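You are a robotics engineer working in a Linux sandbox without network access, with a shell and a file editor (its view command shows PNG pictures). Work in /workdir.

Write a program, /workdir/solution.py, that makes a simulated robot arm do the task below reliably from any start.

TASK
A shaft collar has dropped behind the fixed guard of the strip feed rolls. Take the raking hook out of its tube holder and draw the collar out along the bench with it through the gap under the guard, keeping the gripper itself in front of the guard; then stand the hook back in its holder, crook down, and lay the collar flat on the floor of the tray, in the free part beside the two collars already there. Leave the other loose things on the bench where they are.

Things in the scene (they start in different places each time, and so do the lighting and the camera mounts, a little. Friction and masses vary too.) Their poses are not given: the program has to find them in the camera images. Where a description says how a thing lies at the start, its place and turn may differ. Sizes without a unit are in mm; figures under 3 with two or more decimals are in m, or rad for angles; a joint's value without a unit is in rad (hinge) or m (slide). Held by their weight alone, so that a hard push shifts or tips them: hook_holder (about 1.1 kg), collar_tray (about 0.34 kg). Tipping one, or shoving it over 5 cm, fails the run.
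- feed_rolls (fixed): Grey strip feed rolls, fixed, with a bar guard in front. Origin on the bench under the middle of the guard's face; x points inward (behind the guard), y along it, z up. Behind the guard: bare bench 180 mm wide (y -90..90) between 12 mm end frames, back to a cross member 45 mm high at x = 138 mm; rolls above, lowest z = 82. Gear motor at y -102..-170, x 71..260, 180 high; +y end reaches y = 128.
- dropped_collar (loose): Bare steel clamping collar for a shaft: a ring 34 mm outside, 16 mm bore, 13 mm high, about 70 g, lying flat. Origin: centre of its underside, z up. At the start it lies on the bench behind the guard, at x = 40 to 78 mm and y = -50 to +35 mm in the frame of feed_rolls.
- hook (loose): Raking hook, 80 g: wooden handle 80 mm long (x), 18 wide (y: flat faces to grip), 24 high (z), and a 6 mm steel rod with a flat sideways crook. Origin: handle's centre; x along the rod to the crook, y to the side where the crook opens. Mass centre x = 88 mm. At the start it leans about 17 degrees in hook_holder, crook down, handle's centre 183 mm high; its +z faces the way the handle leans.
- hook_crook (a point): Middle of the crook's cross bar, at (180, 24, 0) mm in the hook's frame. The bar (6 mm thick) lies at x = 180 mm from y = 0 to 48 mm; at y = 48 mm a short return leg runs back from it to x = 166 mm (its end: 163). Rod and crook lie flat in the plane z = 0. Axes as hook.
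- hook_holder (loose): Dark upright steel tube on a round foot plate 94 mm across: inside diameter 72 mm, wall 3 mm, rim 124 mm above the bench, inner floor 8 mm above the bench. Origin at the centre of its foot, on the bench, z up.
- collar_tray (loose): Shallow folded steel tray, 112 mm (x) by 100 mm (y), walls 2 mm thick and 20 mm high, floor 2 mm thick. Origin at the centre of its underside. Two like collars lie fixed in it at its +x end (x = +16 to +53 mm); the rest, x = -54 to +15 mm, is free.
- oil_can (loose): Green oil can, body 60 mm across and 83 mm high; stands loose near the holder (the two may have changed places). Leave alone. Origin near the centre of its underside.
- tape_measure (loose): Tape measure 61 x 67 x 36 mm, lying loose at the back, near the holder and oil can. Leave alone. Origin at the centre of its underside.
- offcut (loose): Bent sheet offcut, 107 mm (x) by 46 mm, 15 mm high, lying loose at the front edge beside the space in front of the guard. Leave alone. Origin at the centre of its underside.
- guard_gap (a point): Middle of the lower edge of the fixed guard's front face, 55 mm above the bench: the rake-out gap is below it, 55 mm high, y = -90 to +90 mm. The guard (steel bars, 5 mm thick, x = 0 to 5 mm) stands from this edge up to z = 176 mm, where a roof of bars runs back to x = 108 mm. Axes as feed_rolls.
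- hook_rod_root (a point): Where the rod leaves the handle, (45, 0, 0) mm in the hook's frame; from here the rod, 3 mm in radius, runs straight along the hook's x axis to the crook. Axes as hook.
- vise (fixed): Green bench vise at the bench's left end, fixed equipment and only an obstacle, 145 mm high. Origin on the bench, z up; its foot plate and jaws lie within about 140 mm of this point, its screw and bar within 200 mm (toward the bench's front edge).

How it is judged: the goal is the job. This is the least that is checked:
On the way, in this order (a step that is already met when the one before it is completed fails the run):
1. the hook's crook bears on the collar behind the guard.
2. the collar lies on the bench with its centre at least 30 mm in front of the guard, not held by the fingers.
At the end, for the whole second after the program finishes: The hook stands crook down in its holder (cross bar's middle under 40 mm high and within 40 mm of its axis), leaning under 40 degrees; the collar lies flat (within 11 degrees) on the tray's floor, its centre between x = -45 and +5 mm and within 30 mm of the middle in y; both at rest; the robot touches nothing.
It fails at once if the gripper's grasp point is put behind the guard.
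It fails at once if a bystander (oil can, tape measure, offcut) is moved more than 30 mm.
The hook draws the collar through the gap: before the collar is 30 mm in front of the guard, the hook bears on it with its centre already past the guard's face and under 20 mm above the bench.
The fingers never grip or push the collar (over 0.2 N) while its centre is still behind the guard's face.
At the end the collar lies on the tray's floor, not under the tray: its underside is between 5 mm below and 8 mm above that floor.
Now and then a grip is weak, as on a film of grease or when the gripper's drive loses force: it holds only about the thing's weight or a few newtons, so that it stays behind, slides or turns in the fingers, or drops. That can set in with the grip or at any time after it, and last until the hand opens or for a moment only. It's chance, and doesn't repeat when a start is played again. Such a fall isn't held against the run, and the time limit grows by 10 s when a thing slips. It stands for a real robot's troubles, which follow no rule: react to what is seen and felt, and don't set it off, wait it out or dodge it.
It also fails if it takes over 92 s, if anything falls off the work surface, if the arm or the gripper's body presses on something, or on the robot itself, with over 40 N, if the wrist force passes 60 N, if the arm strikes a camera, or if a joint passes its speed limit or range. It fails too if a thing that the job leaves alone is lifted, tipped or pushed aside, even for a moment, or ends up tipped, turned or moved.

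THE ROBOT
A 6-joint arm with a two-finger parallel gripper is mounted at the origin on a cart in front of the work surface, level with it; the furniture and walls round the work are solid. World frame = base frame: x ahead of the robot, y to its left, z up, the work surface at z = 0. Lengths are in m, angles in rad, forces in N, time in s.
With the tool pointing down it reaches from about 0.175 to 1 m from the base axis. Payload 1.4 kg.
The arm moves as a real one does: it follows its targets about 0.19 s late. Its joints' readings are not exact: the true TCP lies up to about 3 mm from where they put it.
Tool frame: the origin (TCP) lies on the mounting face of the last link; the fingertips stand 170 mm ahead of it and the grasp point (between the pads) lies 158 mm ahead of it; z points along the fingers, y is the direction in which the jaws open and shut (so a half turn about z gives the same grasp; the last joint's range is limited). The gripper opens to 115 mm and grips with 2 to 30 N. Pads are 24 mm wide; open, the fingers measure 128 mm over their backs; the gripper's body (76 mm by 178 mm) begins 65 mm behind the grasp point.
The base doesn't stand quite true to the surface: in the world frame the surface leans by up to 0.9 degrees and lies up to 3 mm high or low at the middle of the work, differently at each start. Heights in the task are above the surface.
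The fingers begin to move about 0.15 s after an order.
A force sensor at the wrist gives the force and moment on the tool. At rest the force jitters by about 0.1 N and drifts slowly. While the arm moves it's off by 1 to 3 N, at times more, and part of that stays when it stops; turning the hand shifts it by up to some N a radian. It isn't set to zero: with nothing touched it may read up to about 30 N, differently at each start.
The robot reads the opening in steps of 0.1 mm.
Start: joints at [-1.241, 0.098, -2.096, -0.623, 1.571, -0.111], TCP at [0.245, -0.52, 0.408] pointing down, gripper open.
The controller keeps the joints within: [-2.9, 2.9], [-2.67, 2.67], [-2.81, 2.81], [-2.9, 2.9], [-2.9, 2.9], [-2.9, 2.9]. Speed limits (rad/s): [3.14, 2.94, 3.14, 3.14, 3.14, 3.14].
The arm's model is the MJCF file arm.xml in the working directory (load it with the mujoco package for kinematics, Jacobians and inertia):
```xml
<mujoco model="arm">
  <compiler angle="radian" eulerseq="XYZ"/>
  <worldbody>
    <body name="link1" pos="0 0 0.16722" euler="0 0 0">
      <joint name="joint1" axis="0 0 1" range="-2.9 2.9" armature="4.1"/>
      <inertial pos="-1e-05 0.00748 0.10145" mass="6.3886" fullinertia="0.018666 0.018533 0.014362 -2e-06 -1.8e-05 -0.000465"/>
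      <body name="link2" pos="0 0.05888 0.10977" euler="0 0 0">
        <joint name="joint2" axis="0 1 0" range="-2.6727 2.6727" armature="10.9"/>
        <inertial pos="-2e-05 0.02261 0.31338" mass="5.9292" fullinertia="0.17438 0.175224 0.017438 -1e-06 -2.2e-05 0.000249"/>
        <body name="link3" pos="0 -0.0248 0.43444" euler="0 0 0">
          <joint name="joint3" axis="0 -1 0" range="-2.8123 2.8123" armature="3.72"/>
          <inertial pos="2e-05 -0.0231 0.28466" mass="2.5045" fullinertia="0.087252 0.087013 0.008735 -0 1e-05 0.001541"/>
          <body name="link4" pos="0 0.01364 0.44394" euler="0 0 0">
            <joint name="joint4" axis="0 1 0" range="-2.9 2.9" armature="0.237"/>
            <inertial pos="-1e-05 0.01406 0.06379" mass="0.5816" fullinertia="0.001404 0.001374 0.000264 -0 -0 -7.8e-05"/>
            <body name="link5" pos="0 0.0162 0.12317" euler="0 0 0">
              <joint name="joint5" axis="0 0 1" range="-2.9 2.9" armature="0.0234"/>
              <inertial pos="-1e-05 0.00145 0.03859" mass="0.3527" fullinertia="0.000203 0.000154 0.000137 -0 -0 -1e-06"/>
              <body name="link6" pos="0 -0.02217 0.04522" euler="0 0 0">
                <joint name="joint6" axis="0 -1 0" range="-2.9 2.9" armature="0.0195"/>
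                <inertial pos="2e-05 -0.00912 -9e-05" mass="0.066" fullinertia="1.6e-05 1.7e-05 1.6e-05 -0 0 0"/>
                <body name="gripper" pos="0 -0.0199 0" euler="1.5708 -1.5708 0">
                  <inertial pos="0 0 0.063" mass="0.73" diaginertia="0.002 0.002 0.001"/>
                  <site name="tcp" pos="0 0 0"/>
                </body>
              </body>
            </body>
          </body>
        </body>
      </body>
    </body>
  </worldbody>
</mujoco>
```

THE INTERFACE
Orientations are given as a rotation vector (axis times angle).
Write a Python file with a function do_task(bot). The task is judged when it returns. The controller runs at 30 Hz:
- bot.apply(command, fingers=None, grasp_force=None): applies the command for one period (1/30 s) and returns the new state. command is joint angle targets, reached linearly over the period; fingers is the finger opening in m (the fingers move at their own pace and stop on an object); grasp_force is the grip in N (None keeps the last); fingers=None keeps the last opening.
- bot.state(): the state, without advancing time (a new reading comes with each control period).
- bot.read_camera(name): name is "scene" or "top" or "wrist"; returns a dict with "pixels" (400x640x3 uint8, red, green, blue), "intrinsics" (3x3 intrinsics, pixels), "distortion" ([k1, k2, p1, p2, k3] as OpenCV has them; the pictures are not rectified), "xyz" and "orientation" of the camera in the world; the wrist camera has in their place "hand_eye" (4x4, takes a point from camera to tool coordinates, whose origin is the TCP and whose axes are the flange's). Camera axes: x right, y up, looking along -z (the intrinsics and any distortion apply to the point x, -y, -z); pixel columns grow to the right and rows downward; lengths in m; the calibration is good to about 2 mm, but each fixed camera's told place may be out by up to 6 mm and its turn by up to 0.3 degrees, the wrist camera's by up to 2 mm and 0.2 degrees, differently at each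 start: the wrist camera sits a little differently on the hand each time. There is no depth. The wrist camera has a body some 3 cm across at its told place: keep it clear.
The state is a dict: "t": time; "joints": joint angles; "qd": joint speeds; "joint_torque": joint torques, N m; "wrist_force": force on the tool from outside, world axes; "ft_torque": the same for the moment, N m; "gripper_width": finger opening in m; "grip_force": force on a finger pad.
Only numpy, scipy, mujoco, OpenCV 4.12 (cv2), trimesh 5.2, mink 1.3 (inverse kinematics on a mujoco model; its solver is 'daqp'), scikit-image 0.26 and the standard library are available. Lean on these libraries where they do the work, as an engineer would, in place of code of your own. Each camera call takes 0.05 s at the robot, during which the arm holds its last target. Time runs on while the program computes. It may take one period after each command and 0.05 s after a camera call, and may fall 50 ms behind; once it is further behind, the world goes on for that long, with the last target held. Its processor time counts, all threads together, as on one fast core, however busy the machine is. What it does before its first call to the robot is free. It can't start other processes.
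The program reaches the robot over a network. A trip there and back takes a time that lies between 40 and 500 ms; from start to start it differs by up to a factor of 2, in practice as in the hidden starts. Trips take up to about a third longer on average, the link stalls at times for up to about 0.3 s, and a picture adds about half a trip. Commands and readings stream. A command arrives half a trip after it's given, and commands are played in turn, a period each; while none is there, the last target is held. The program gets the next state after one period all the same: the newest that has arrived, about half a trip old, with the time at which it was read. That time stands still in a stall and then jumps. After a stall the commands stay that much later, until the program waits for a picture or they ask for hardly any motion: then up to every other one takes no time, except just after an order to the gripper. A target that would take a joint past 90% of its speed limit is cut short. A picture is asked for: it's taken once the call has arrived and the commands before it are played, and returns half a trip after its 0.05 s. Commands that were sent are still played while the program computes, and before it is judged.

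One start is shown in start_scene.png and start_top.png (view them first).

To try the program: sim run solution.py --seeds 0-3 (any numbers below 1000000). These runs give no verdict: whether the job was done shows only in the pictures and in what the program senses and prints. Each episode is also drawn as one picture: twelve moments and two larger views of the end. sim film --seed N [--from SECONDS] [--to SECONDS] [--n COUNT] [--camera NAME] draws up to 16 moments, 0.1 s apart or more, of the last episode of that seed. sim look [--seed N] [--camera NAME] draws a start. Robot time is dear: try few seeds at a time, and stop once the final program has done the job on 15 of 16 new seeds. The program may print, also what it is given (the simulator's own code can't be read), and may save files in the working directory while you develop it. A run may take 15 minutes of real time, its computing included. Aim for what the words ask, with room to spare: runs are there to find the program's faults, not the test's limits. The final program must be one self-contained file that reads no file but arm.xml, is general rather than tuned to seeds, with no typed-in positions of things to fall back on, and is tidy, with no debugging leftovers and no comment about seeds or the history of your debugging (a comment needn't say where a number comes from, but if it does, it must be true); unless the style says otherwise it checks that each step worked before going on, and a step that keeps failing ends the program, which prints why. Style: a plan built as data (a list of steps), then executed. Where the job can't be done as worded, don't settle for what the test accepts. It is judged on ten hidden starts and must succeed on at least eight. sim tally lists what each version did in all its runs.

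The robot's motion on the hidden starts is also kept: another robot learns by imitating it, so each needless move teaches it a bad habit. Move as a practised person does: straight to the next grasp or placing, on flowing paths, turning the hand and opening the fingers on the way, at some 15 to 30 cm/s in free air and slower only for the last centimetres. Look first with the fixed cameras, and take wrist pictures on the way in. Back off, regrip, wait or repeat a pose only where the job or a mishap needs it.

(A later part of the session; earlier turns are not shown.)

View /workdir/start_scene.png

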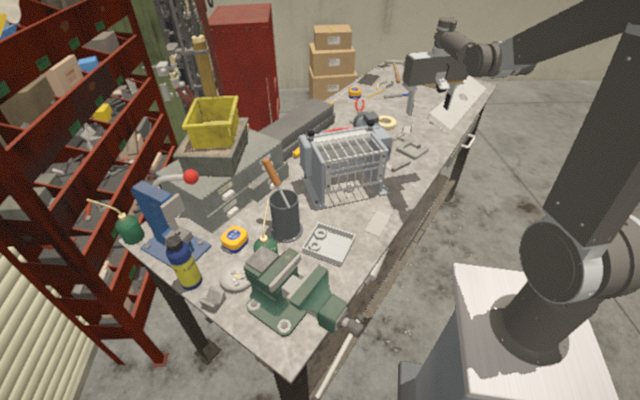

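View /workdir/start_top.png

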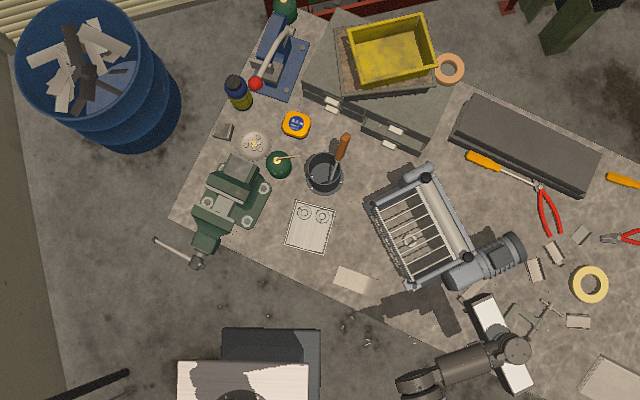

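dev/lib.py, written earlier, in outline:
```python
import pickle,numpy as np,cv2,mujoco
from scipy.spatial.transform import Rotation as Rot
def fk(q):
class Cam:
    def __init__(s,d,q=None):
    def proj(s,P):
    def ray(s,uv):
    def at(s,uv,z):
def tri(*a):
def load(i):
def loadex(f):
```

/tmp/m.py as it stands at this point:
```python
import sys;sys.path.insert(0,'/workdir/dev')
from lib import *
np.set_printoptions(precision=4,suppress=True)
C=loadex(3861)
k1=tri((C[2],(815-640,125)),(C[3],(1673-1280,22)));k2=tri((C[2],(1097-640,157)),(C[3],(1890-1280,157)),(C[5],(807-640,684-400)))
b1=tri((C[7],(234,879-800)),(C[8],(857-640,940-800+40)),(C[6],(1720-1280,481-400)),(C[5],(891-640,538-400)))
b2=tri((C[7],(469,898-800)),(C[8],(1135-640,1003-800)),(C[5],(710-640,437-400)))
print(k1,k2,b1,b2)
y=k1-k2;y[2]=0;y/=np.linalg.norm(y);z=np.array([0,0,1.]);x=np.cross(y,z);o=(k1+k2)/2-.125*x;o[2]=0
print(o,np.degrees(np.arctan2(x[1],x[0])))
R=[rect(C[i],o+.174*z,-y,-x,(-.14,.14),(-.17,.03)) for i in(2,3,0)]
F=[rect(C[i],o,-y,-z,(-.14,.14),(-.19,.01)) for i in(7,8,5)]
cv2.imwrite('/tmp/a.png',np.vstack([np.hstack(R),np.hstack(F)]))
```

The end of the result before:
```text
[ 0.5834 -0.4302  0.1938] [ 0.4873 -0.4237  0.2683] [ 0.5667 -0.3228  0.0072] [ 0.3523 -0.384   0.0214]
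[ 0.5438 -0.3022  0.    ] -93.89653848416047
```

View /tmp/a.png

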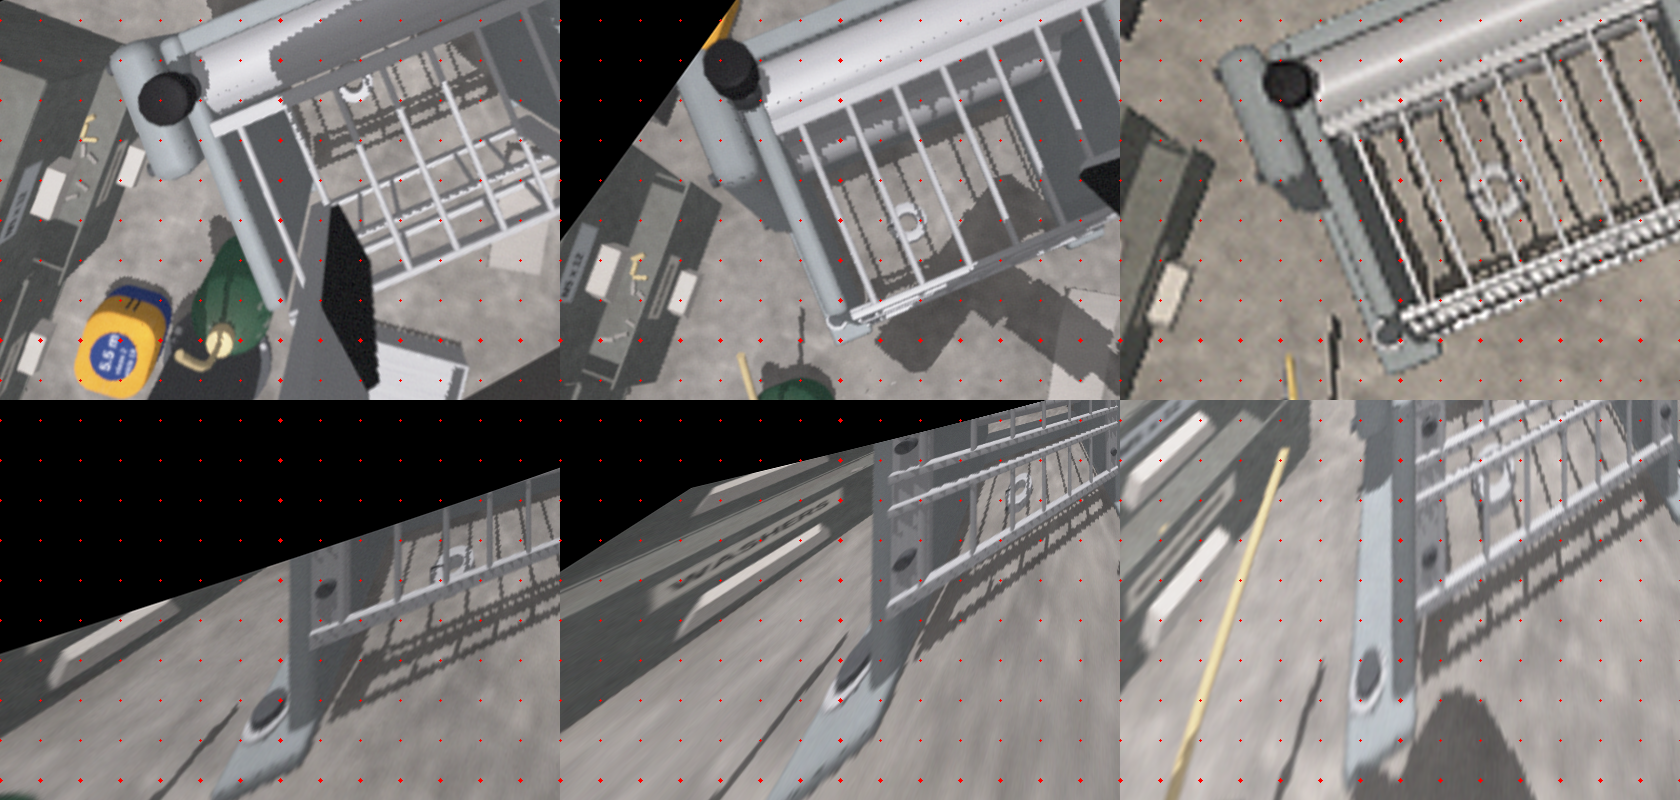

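```bash
cd /workdir; sed -i 's/,(C\[5\],(807-640,684-400)))/)/' /tmp/m.py; python /tmp/m.py
```

View /tmp/a.png

```text
[ 0.5834 -0.4302  0.1938] [ 0.4013 -0.4916  0.1926] [ 0.5667 -0.3228  0.0072] [ 0.3523 -0.384   0.0214]
[ 0.4524 -0.3424  0.    ] -71.37116209010476
```

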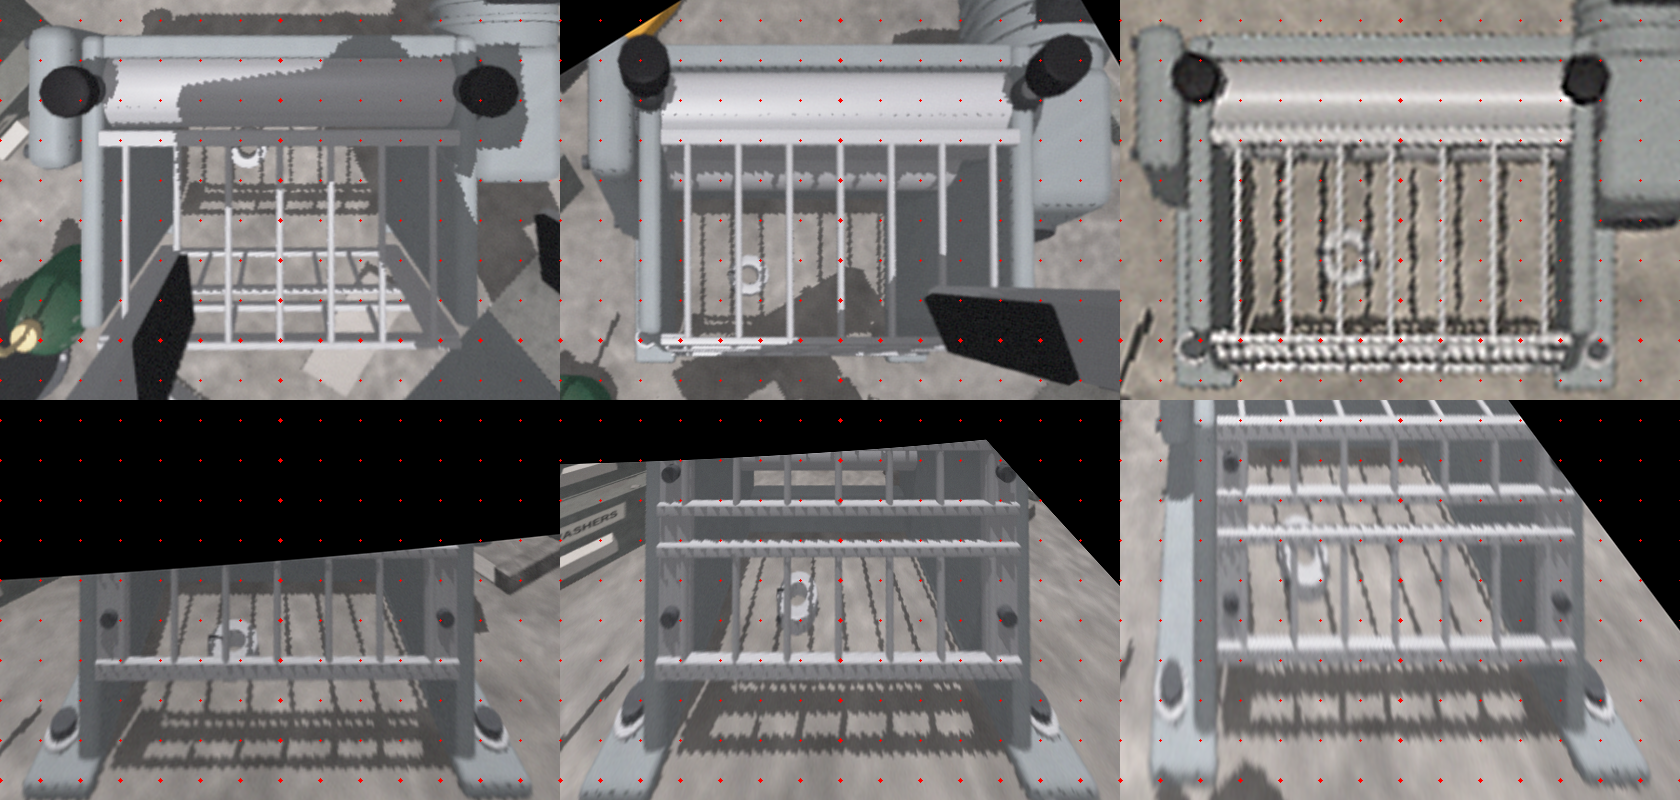

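```bash
cd /workdir; cat > /tmp/m.py <<'E'
import sys;sys.path.insert(0,'/workdir/dev')
from lib import *
np.set_printoptions(precision=2,suppress=True)
def ch(im):
    L=np.log(cv2.GaussianBlur(im.astype('f4'),(0,0),.7)+8);return L[...,0]-L[...,1],L[...,1]-L[...,2]
rows=[]
for f in(3861,4033):
    C=loadex(f)
    for i in (3,8,0):
        a,b=ch(C[i].im)
        rows.append(np.hstack([np.clip(128+a*200,0,255),np.clip(128+b*150,0,255),np.clip(128-(a+b-np.median(a+b))*500,0,255)]))
cv2.imwrite('/tmp/a.png',np.vstack(rows[:5]).astype('u1'))
for i in range(8):
  for c in load(i)[:2]:
    a,b=ch(c.im);m=((a>.33)&(a<.9)&(b>.3)&(b<1.6*a+.2)).astype('u1')
    n,l,st,ce=cv2.connectedComponentsWithStats(cv2.morphologyEx(m,cv2.MORPH_OPEN,np.ones((3,3))))
    print(i,[(ce[k].round().tolist(),int(st[k,4]),round(float(np.median(a[l==k])),2),round(float(np.median(b[l==k])),2)) for k in range(1,n) if st[k,4]>25])
C=loadex(3861)
cv2.imwrite('/tmp/b.png',np.hstack([cv2.resize(C[4].im[50:220,200:460,::-1],None,fx=4,fy=4,interpolation=cv2.INTER_CUBIC),cv2.resize(C[5].im[80:250,250:440,::-1],None,fx=4,fy=4,interpolation=cv2.INTER_CUBIC)]))
E
python /tmp/m.py
```

View /tmp/a.png

View /tmp/b.png

```text
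0 [([336.0, 154.0], 207, 0.41, 0.54)]
0 [([98.0, 10.0], 239, 0.62, 0.35)]
1 [([344.0, 142.0], 207, 0.45, 0.57)]
1 [([44.0, 35.0], 3333, 0.75, 0.44), ([123.0, 5.0], 311, 0.76, 0.46), ([87.0, 5.0], 30, 0.75, 0.39), ([146.0, 8.0], 51, 0.79, 0.34), ([96.0, 27.0], 41, 0.69, 0.42), ([149.0, 40.0], 299, 0.74, 0.42), ([98.0, 40.0], 74, 0.82, 0.38), ([137.0, 48.0], 32, 0.68, 0.36), ([128.0, 59.0], 39, 0.71, 0.38), ([160.0, 98.0], 1182, 0.74, 0.41), ([54.0, 112.0], 213, 0.71, 0.4), ([125.0, 127.0], 336, 0.73, 0.41), ([15.0, 144.0], 603, 0.75, 0.4), ([183.0, 133.0], 34, 0.76, 0.39), ([77.0, 139.0], 87, 0.79, 0.39), ([103.0, 150.0], 216, 0.71, 0.38), ([143.0, 162.0], 203, 0.71, 0.39), ([290.0, 161.0], 136, 0.36, 0.43), ([8.0, 157.0], 26, 0.76, 0.34), ([9.0, 227.0], 135, 0.81, 0.38), ([40.0, 259.0], 266, 0.81, 0.41), ([136.0, 294.0], 1687, 0.76, 0.42), ([75.0, 265.0], 28, 0.68, 0.35), ([111.0, 275.0], 44, 0.71, 0.4), ([87.0, 291.0], 554, 0.79, 0.4), ([97.0, 319.0], 87, 0.82, 0.42)]
2 [([308.0, 2.0], 52, 0.72, 0.36), ([313.0, 138.0], 189, 0.41, 0.63)]
2 [([110.0, 8.0], 214, 0.75, 0.42), ([56.0, 32.0], 436, 0.69, 0.41), ([91.0, 10.0], 70, 0.7, 0.41), ([75.0, 18.0], 36, 0.66, 0.42), ([40.0, 22.0], 51, 0.74, 0.39), ([27.0, 27.0], 92, 0.71, 0.39), ([16.0, 29.0], 31, 0.75, 0.38), ([80.0, 30.0], 32, 0.66, 0.41), ([37.0, 39.0], 140, 0.69, 0.41), ([136.0, 46.0], 270, 0.71, 0.4), ([9.0, 39.0], 101, 0.74, 0.41), ([9.0, 51.0], 49, 0.79, 0.42), ([29.0, 49.0], 46, 0.72, 0.43), ([112.0, 57.0], 65, 0.72, 0.44), ([17.0, 64.0], 389, 0.73, 0.41), ([124.0, 55.0], 39, 0.68, 0.38), ([145.0, 92.0], 404, 0.73, 0.41), ([37.0, 120.0], 297, 0.67, 0.4), ([165.0, 114.0], 70, 0.76, 0.39), ([129.0, 114.0], 44, 0.72, 0.44), ([119.0, 119.0], 50, 0.69, 0.39), ([159.0, 125.0], 60, 0.7, 0.42), ([111.0, 136.0], 234, 0.69, 0.4), ([155.0, 137.0], 129, 0.68, 0.39), ([31.0, 140.0], 34, 0.68, 0.43), ([89.0, 155.0], 188, 0.68, 0.4), ([4.0, 150.0], 80, 0.67, 0.42), ([17.0, 147.0], 26, 0.54, 0.44), ([6.0, 160.0], 90, 0.67,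 0.42), ([133.0, 165.0], 111, 0.7, 0.4), ([101.0, 161.0], 40, 0.64, 0.42), ([83.0, 171.0], 42, 0.62, 0.38), ([128.0, 175.0], 32, 0.72, 0.43), ([44.0, 212.0], 38, 0.5, 0.37), ([98.0, 220.0], 32, 0.62, 0.42), ([100.0, 226.0], 34, 0.67, 0.43), ([62.0, 243.0], 47, 0.67, 0.35), ([5.0, 249.0], 32, 0.83, 0.36), ([115.0, 294.0], 691, 0.75, 0.4), ([137.0, 298.0], 184, 0.72, 0.41), ([93.0, 293.0], 33, 0.85, 0.37), ([136.0, 333.0], 29, 0.75, 0.39), ([148.0, 346.0], 64, 0.72, 0.38)]
3 [([312.0, 132.0], 188, 0.38, 0.49)]
3 [([33.0, 4.0], 155, 0.75, 0.45), ([37.0, 34.0], 3122, 0.73, 0.45), ([114.0, 4.0], 243, 0.75, 0.44), ([98.0, 15.0], 41, 0.68, 0.41), ([139.0, 39.0], 334, 0.72, 0.41), ([87.0, 38.0], 107, 0.7, 0.42), ([105.0, 42.0], 47, 0.7, 0.4), ([118.0, 54.0], 130, 0.68, 0.4), ([154.0, 61.0], 28, 0.72, 0.36), ([151.0, 99.0], 1166, 0.71, 0.43), ([42.0, 114.0], 335, 0.67, 0.4), ([114.0, 127.0], 355, 0.7, 0.44), ([173.0, 127.0], 75, 0.7, 0.37), ([64.0, 139.0], 67, 0.7, 0.4), ([8.0, 149.0], 362, 0.69, 0.43), ([92.0, 151.0], 229, 0.68, 0.44), ([134.0, 162.0], 223, 0.69, 0.4), ([148.0, 153.0], 26, 0.66, 0.45), ([19.0, 178.0], 36, 0.64, 0.37), ([29.0, 234.0], 59, 0.67, 0.38), ([27.0, 242.0], 29, 0.68, 0.37), ([121.0, 290.0], 1671, 0.73, 0.43), ([25.0, 256.0], 178, 0.72, 0.39), ([48.0, 266.0], 37, 0.65, 0.4), ([60.0, 290.0], 89, 0.72, 0.38), ([82.0, 296.0], 35, 0.73, 0.36), ([68.0, 301.0], 58, 0.73, 0.4), ([77.0, 312.0], 26, 0.75, 0.41), ([90.0, 316.0], 123, 0.69, 0.39), ([146.0, 339.0], 172, 0.74, 0.43)]
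4 [([340.0, 139.0], 211, 0.42, 0.59)]
4 [([41.0, 7.0], 266, 0.72, 0.4), ([120.0, 8.0], 99, 0.71, 0.4), ([23.0, 46.0], 1496, 0.63, 0.42), ([38.0, 67.0], 27, 0.69, 0.35), ([159.0, 86.0], 42, 0.54, 0.38), ([165.0, 95.0], 69, 0.63, 0.34), ([171.0, 113.0], 44, 0.49, 0.34), ([5.0, 154.0], 66, 0.79, 0.39), ([71.0, 300.0], 27, 0.75, 0.37)]
5 [([311.0, 151.0], 202, 0.43, 0.62)]
5 [([115.0, 7.0], 73, 0.77, 0.43), ([123.0, 4.0], 52, 0.78, 0.38), ([134.0, 10.0], 209, 0.78, 0.43), ([57.0, 10.0], 131, 0.78, 0.4), ([48.0, 20.0], 57, 0.82, 0.44), ([118.0, 17.0], 28, 0.74, 0.46), ([75.0, 34.0], 439, 0.78, 0.42), ([123.0, 18.0], 32, 0.78, 0.41), ([48.0, 31.0], 28, 0.76, 0.42), ([95.0, 33.0], 43, 0.7, 0.4), ([39.0, 55.0], 1212, 0.78, 0.44), ([150.0, 55.0], 158, 0.76, 0.42), ([5.0, 56.0], 82, 0.79, 0.42), ([160.0, 105.0], 473, 0.77, 0.42), ([60.0, 119.0], 145, 0.74, 0.39), ([133.0, 123.0], 56, 0.76, 0.4), ([177.0, 123.0], 71, 0.74, 0.46), ([126.0, 135.0], 64, 0.76, 0.41), ([169.0, 139.0], 98, 0.77, 0.43), ([9.0, 146.0], 142, 0.74, 0.39), ([127.0, 147.0], 81, 0.76, 0.42), ([83.0, 148.0], 56, 0.8, 0.4), ([24.0, 149.0], 59, 0.75, 0.41), ([107.0, 157.0], 132, 0.75, 0.43), ([20.0, 160.0], 100, 0.78, 0.39), ([30.0, 160.0], 58, 0.75, 0.45), ([6.0, 162.0], 38, 0.75, 0.4), ([144.0, 173.0], 101, 0.75, 0.42), ([7.0, 229.0], 71, 0.78, 0.37), ([41.0, 262.0], 61, 0.76, 0.42), ([141.0, 259.0], 31, 0.77, 0.42), ([129.0, 301.0], 833, 0.78, 0.43), ([155.0, 279.0], 32, 0.75, 0.4), ([151.0, 292.0], 106, 0.76, 0.41), ([82.0, 305.0], 27, 0.77, 0.39), ([102.0, 307.0], 30, 0.71, 0.39), ([146.0, 340.0], 34, 0.82, 0.39), ([158.0, 352.0], 65, 0.79, 0.43)]
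6 [([374.0, 130.0], 52, 0.38, 0.5)]
6 [([43.0, 8.0], 30, 0.82, 0.35), ([121.0, 12.0], 49, 0.8, 0.46), ([110.0, 18.0], 32, 0.82, 0.51), ([12.0, 52.0], 43, 0.83, 0.45), ([39.0, 67.0], 140, 0.79, 0.45), ([140.0, 62.0], 54, 0.77, 0.41), ([7.0, 62.0], 27, 0.8, 0.46), ([17.0, 64.0], 43, 0.82, 0.5), ([145.0, 102.0], 131, 0.79, 0.4), ([158.0, 96.0], 29, 0.78, 0.46), ([133.0, 115.0], 36, 0.8, 0.39), ([167.0, 121.0], 27, 0.78, 0.42), ([55.0, 126.0], 29, 0.74, 0.37), ([126.0, 132.0], 38, 0.77, 0.41), ([114.0, 144.0], 60, 0.77, 0.4), ([161.0, 144.0], 33, 0.77, 0.4), ([24.0, 158.0], 35, 0.73, 0.39), ([139.0, 171.0], 52, 0.75, 0.42), ([100.0, 182.0], 34, 0.69, 0.37), ([134.0, 264.0], 32, 0.77, 0.45), ([128.0, 274.0], 48, 0.79, 0.48), ([123.0, 284.0], 37, 0.8, 0.47), ([118.0, 294.0], 27, 0.8, 0.43), ([144.0, 302.0], 32, 0.8, 0.46), ([128.0, 314.0], 27, 0.85, 0.44)]
7 [([364.0, 148.0], 201, 0.4, 0.54)]
7 [([5.0, 3.0], 71, 0.77, 0.48), ([129.0, 4.0], 65, 0.7, 0.36), ([47.0, 15.0], 310, 0.72, 0.39), ([128.0, 14.0], 90, 0.66, 0.38), ([58.0, 19.0], 29, 0.71, 0.35), ([126.0, 23.0], 60, 0.7, 0.39), ([64.0, 32.0], 59, 0.7, 0.39), ([29.0, 57.0], 1096, 0.7, 0.41), ([58.0, 39.0], 29, 0.66, 0.36), ([3.0, 68.0], 30, 0.68, 0.4), ([35.0, 83.0], 27, 0.69, 0.37), ([165.0, 94.0], 50, 0.6, 0.35), ([166.0, 103.0], 48, 0.59, 0.35), ([173.0, 110.0], 30, 0.57, 0.35), ([54.0, 124.0], 37, 0.64, 0.37), ([177.0, 123.0], 28, 0.53, 0.37), ([3.0, 153.0], 37, 0.72, 0.39), ([6.0, 162.0], 59, 0.72, 0.4), ([13.0, 166.0], 44, 0.75, 0.37)]
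```

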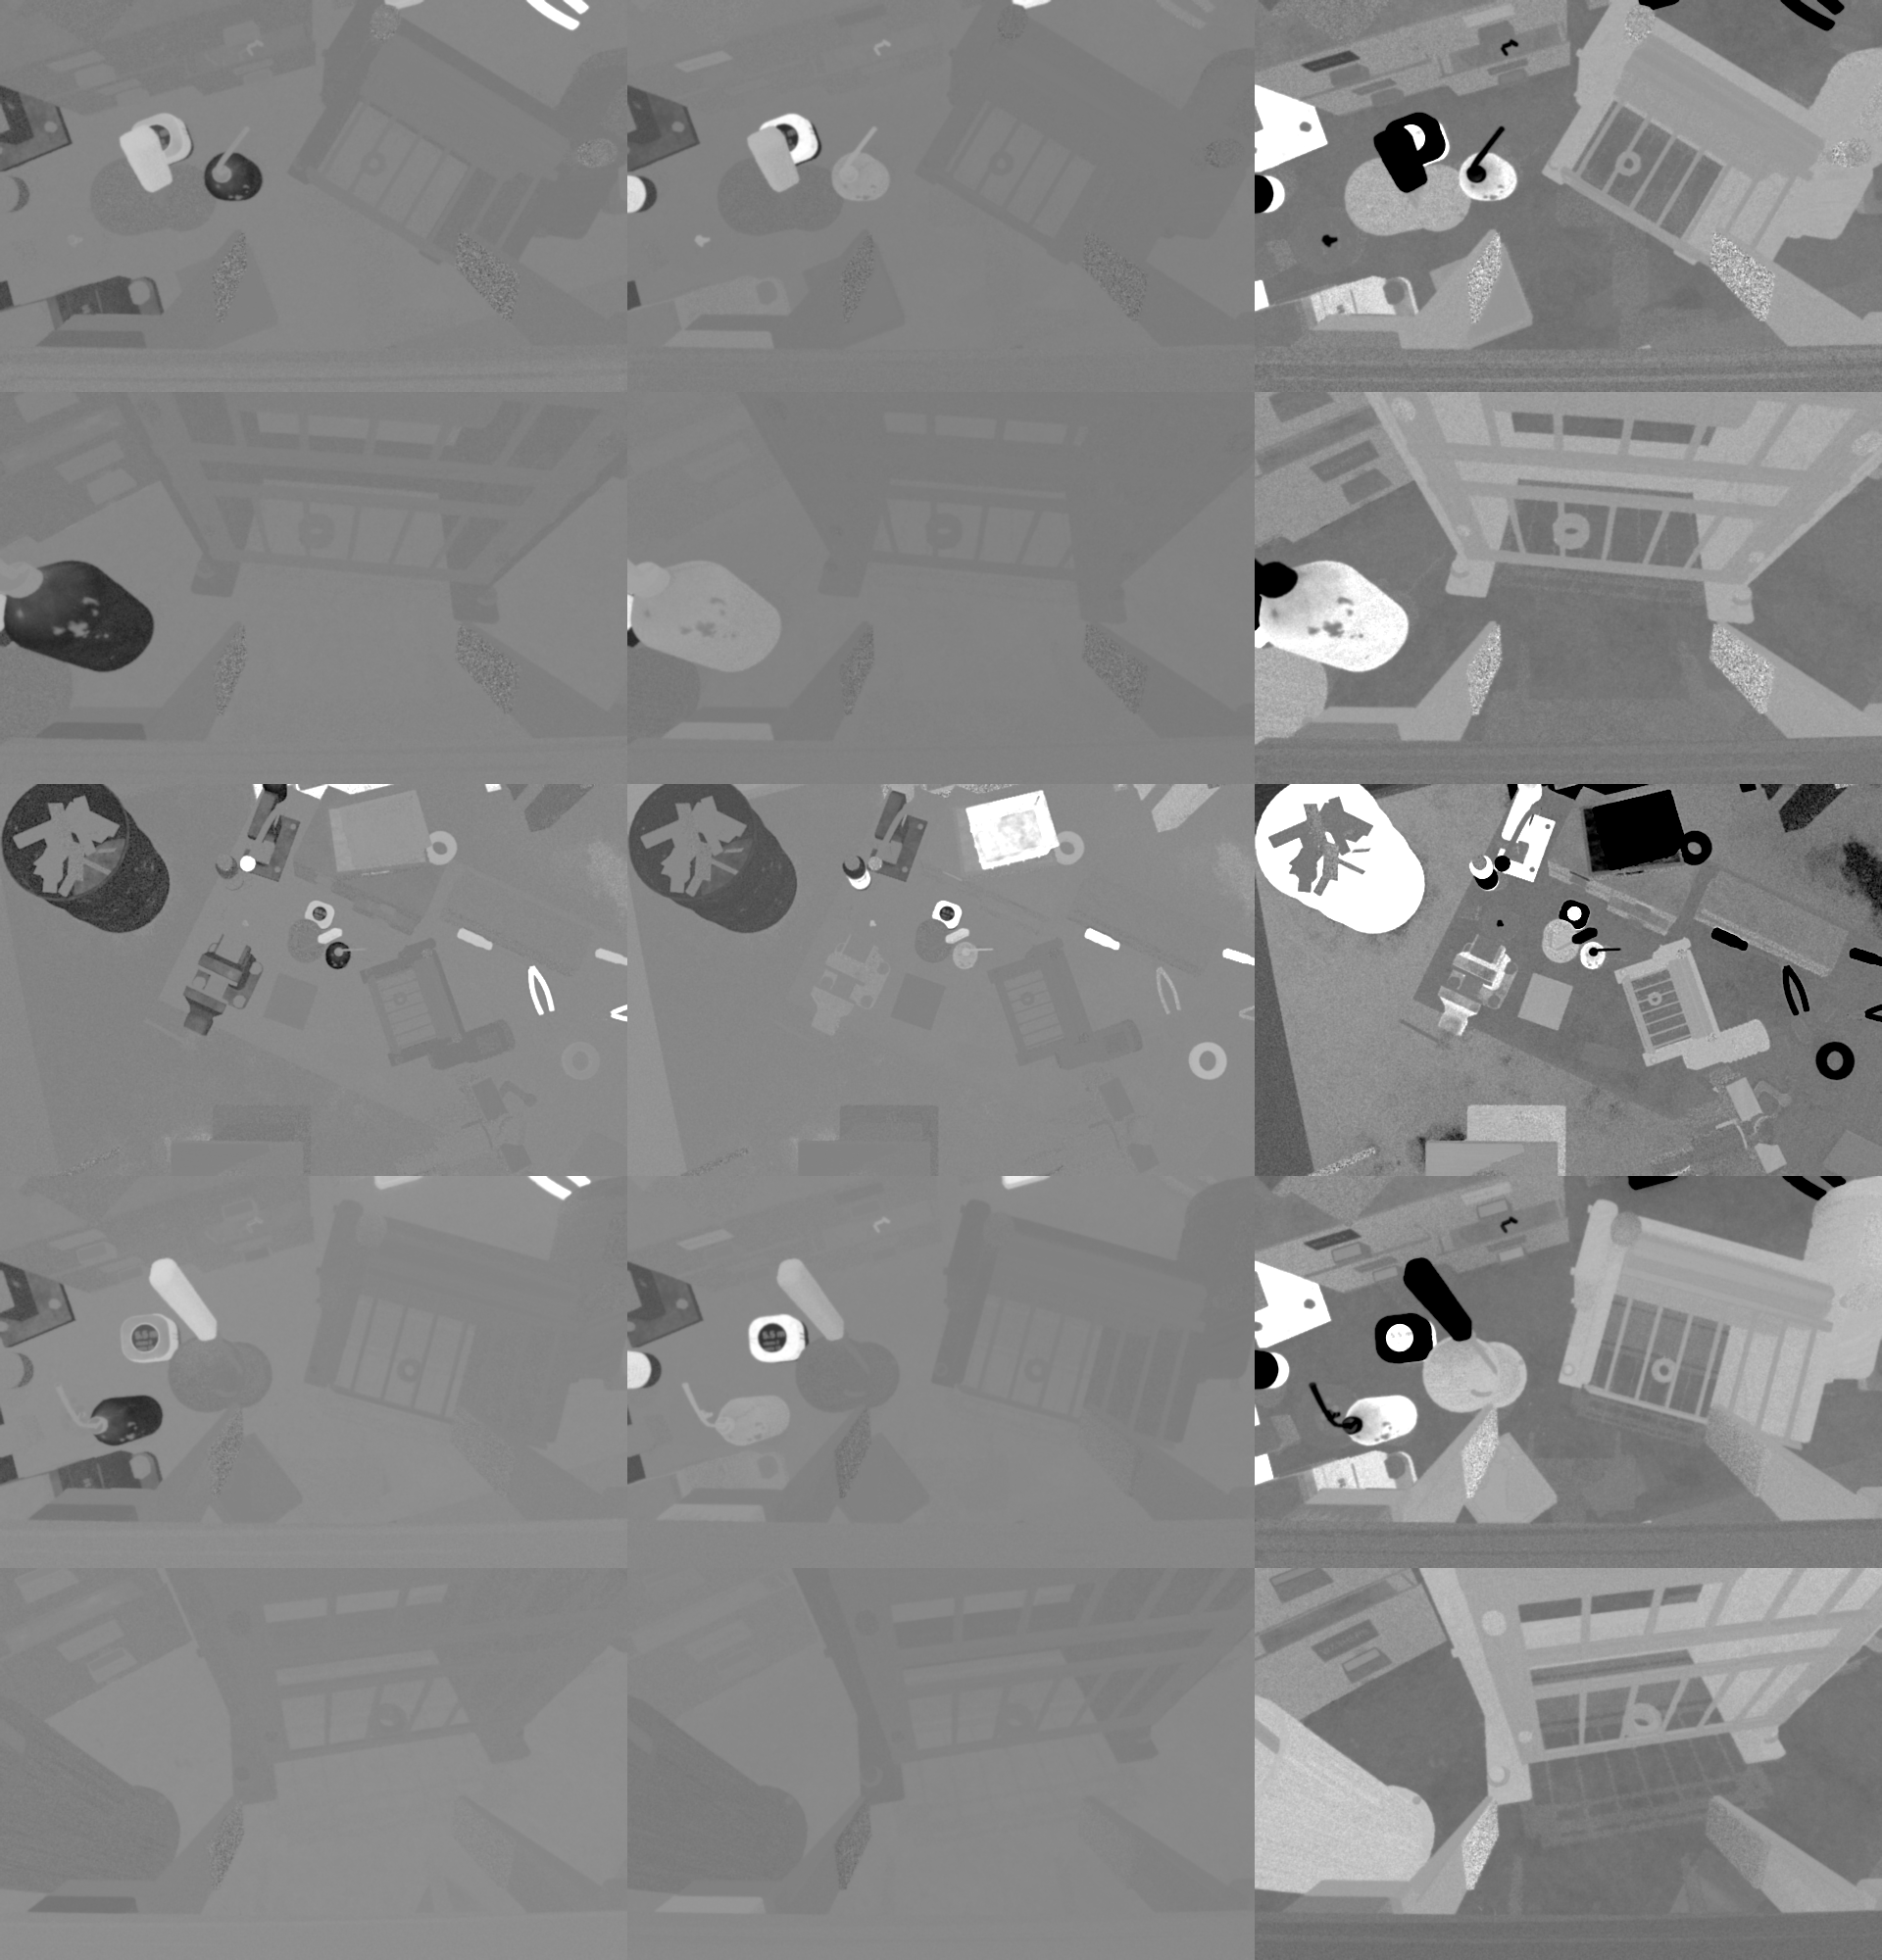

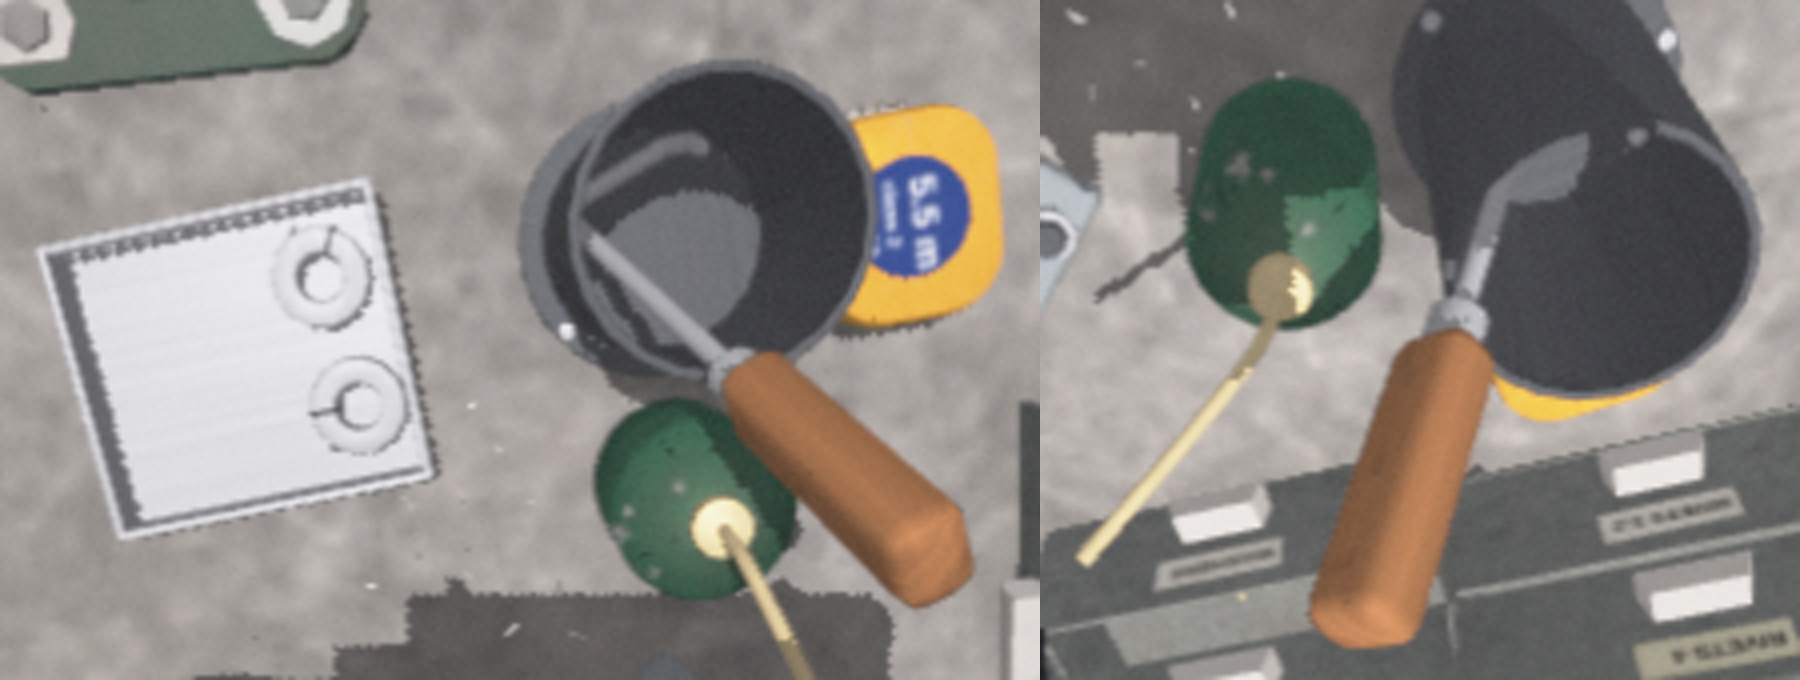

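```bash
cd /workdir; cat > /tmp/m.py <<'E'
import sys;sys.path.insert(0,'/workdir/dev')
from lib import *
ims=[]
for i in range(8):
    t,s,w=load(i)
    X,Y=np.meshgrid(np.arange(.8,.2,-.00125),np.arange(.05,-.6,-.00125),indexing='ij')
    L=np.log(cv2.GaussianBlur(t.im.astype('f4'),(0,0),.5)+8);c=L[...,2]-L[...,0]
    uv=t.proj(np.dstack([X,Y,0*X])).astype('f4');im=cv2.remap(c,uv,None,cv2.INTER_CUBIC)
    print(np.median(im));ims.append(np.clip(100+(im-np.median(im))*500,0,255).astype('u1'))
cv2.imwrite('/tmp/a.png',np.vstack([np.hstack(ims[:4]),np.hstack(ims[4:])]))
E
python /tmp/m.py; python -c "import scipy;print(scipy.__version__)"
```

View /tmp/a.png

```text
-0.1088622
-0.1843363
-0.12938863
-0.08711581
-0.11384833
-0.16569987
-0.0695719
-0.09327333
1.16.1
```

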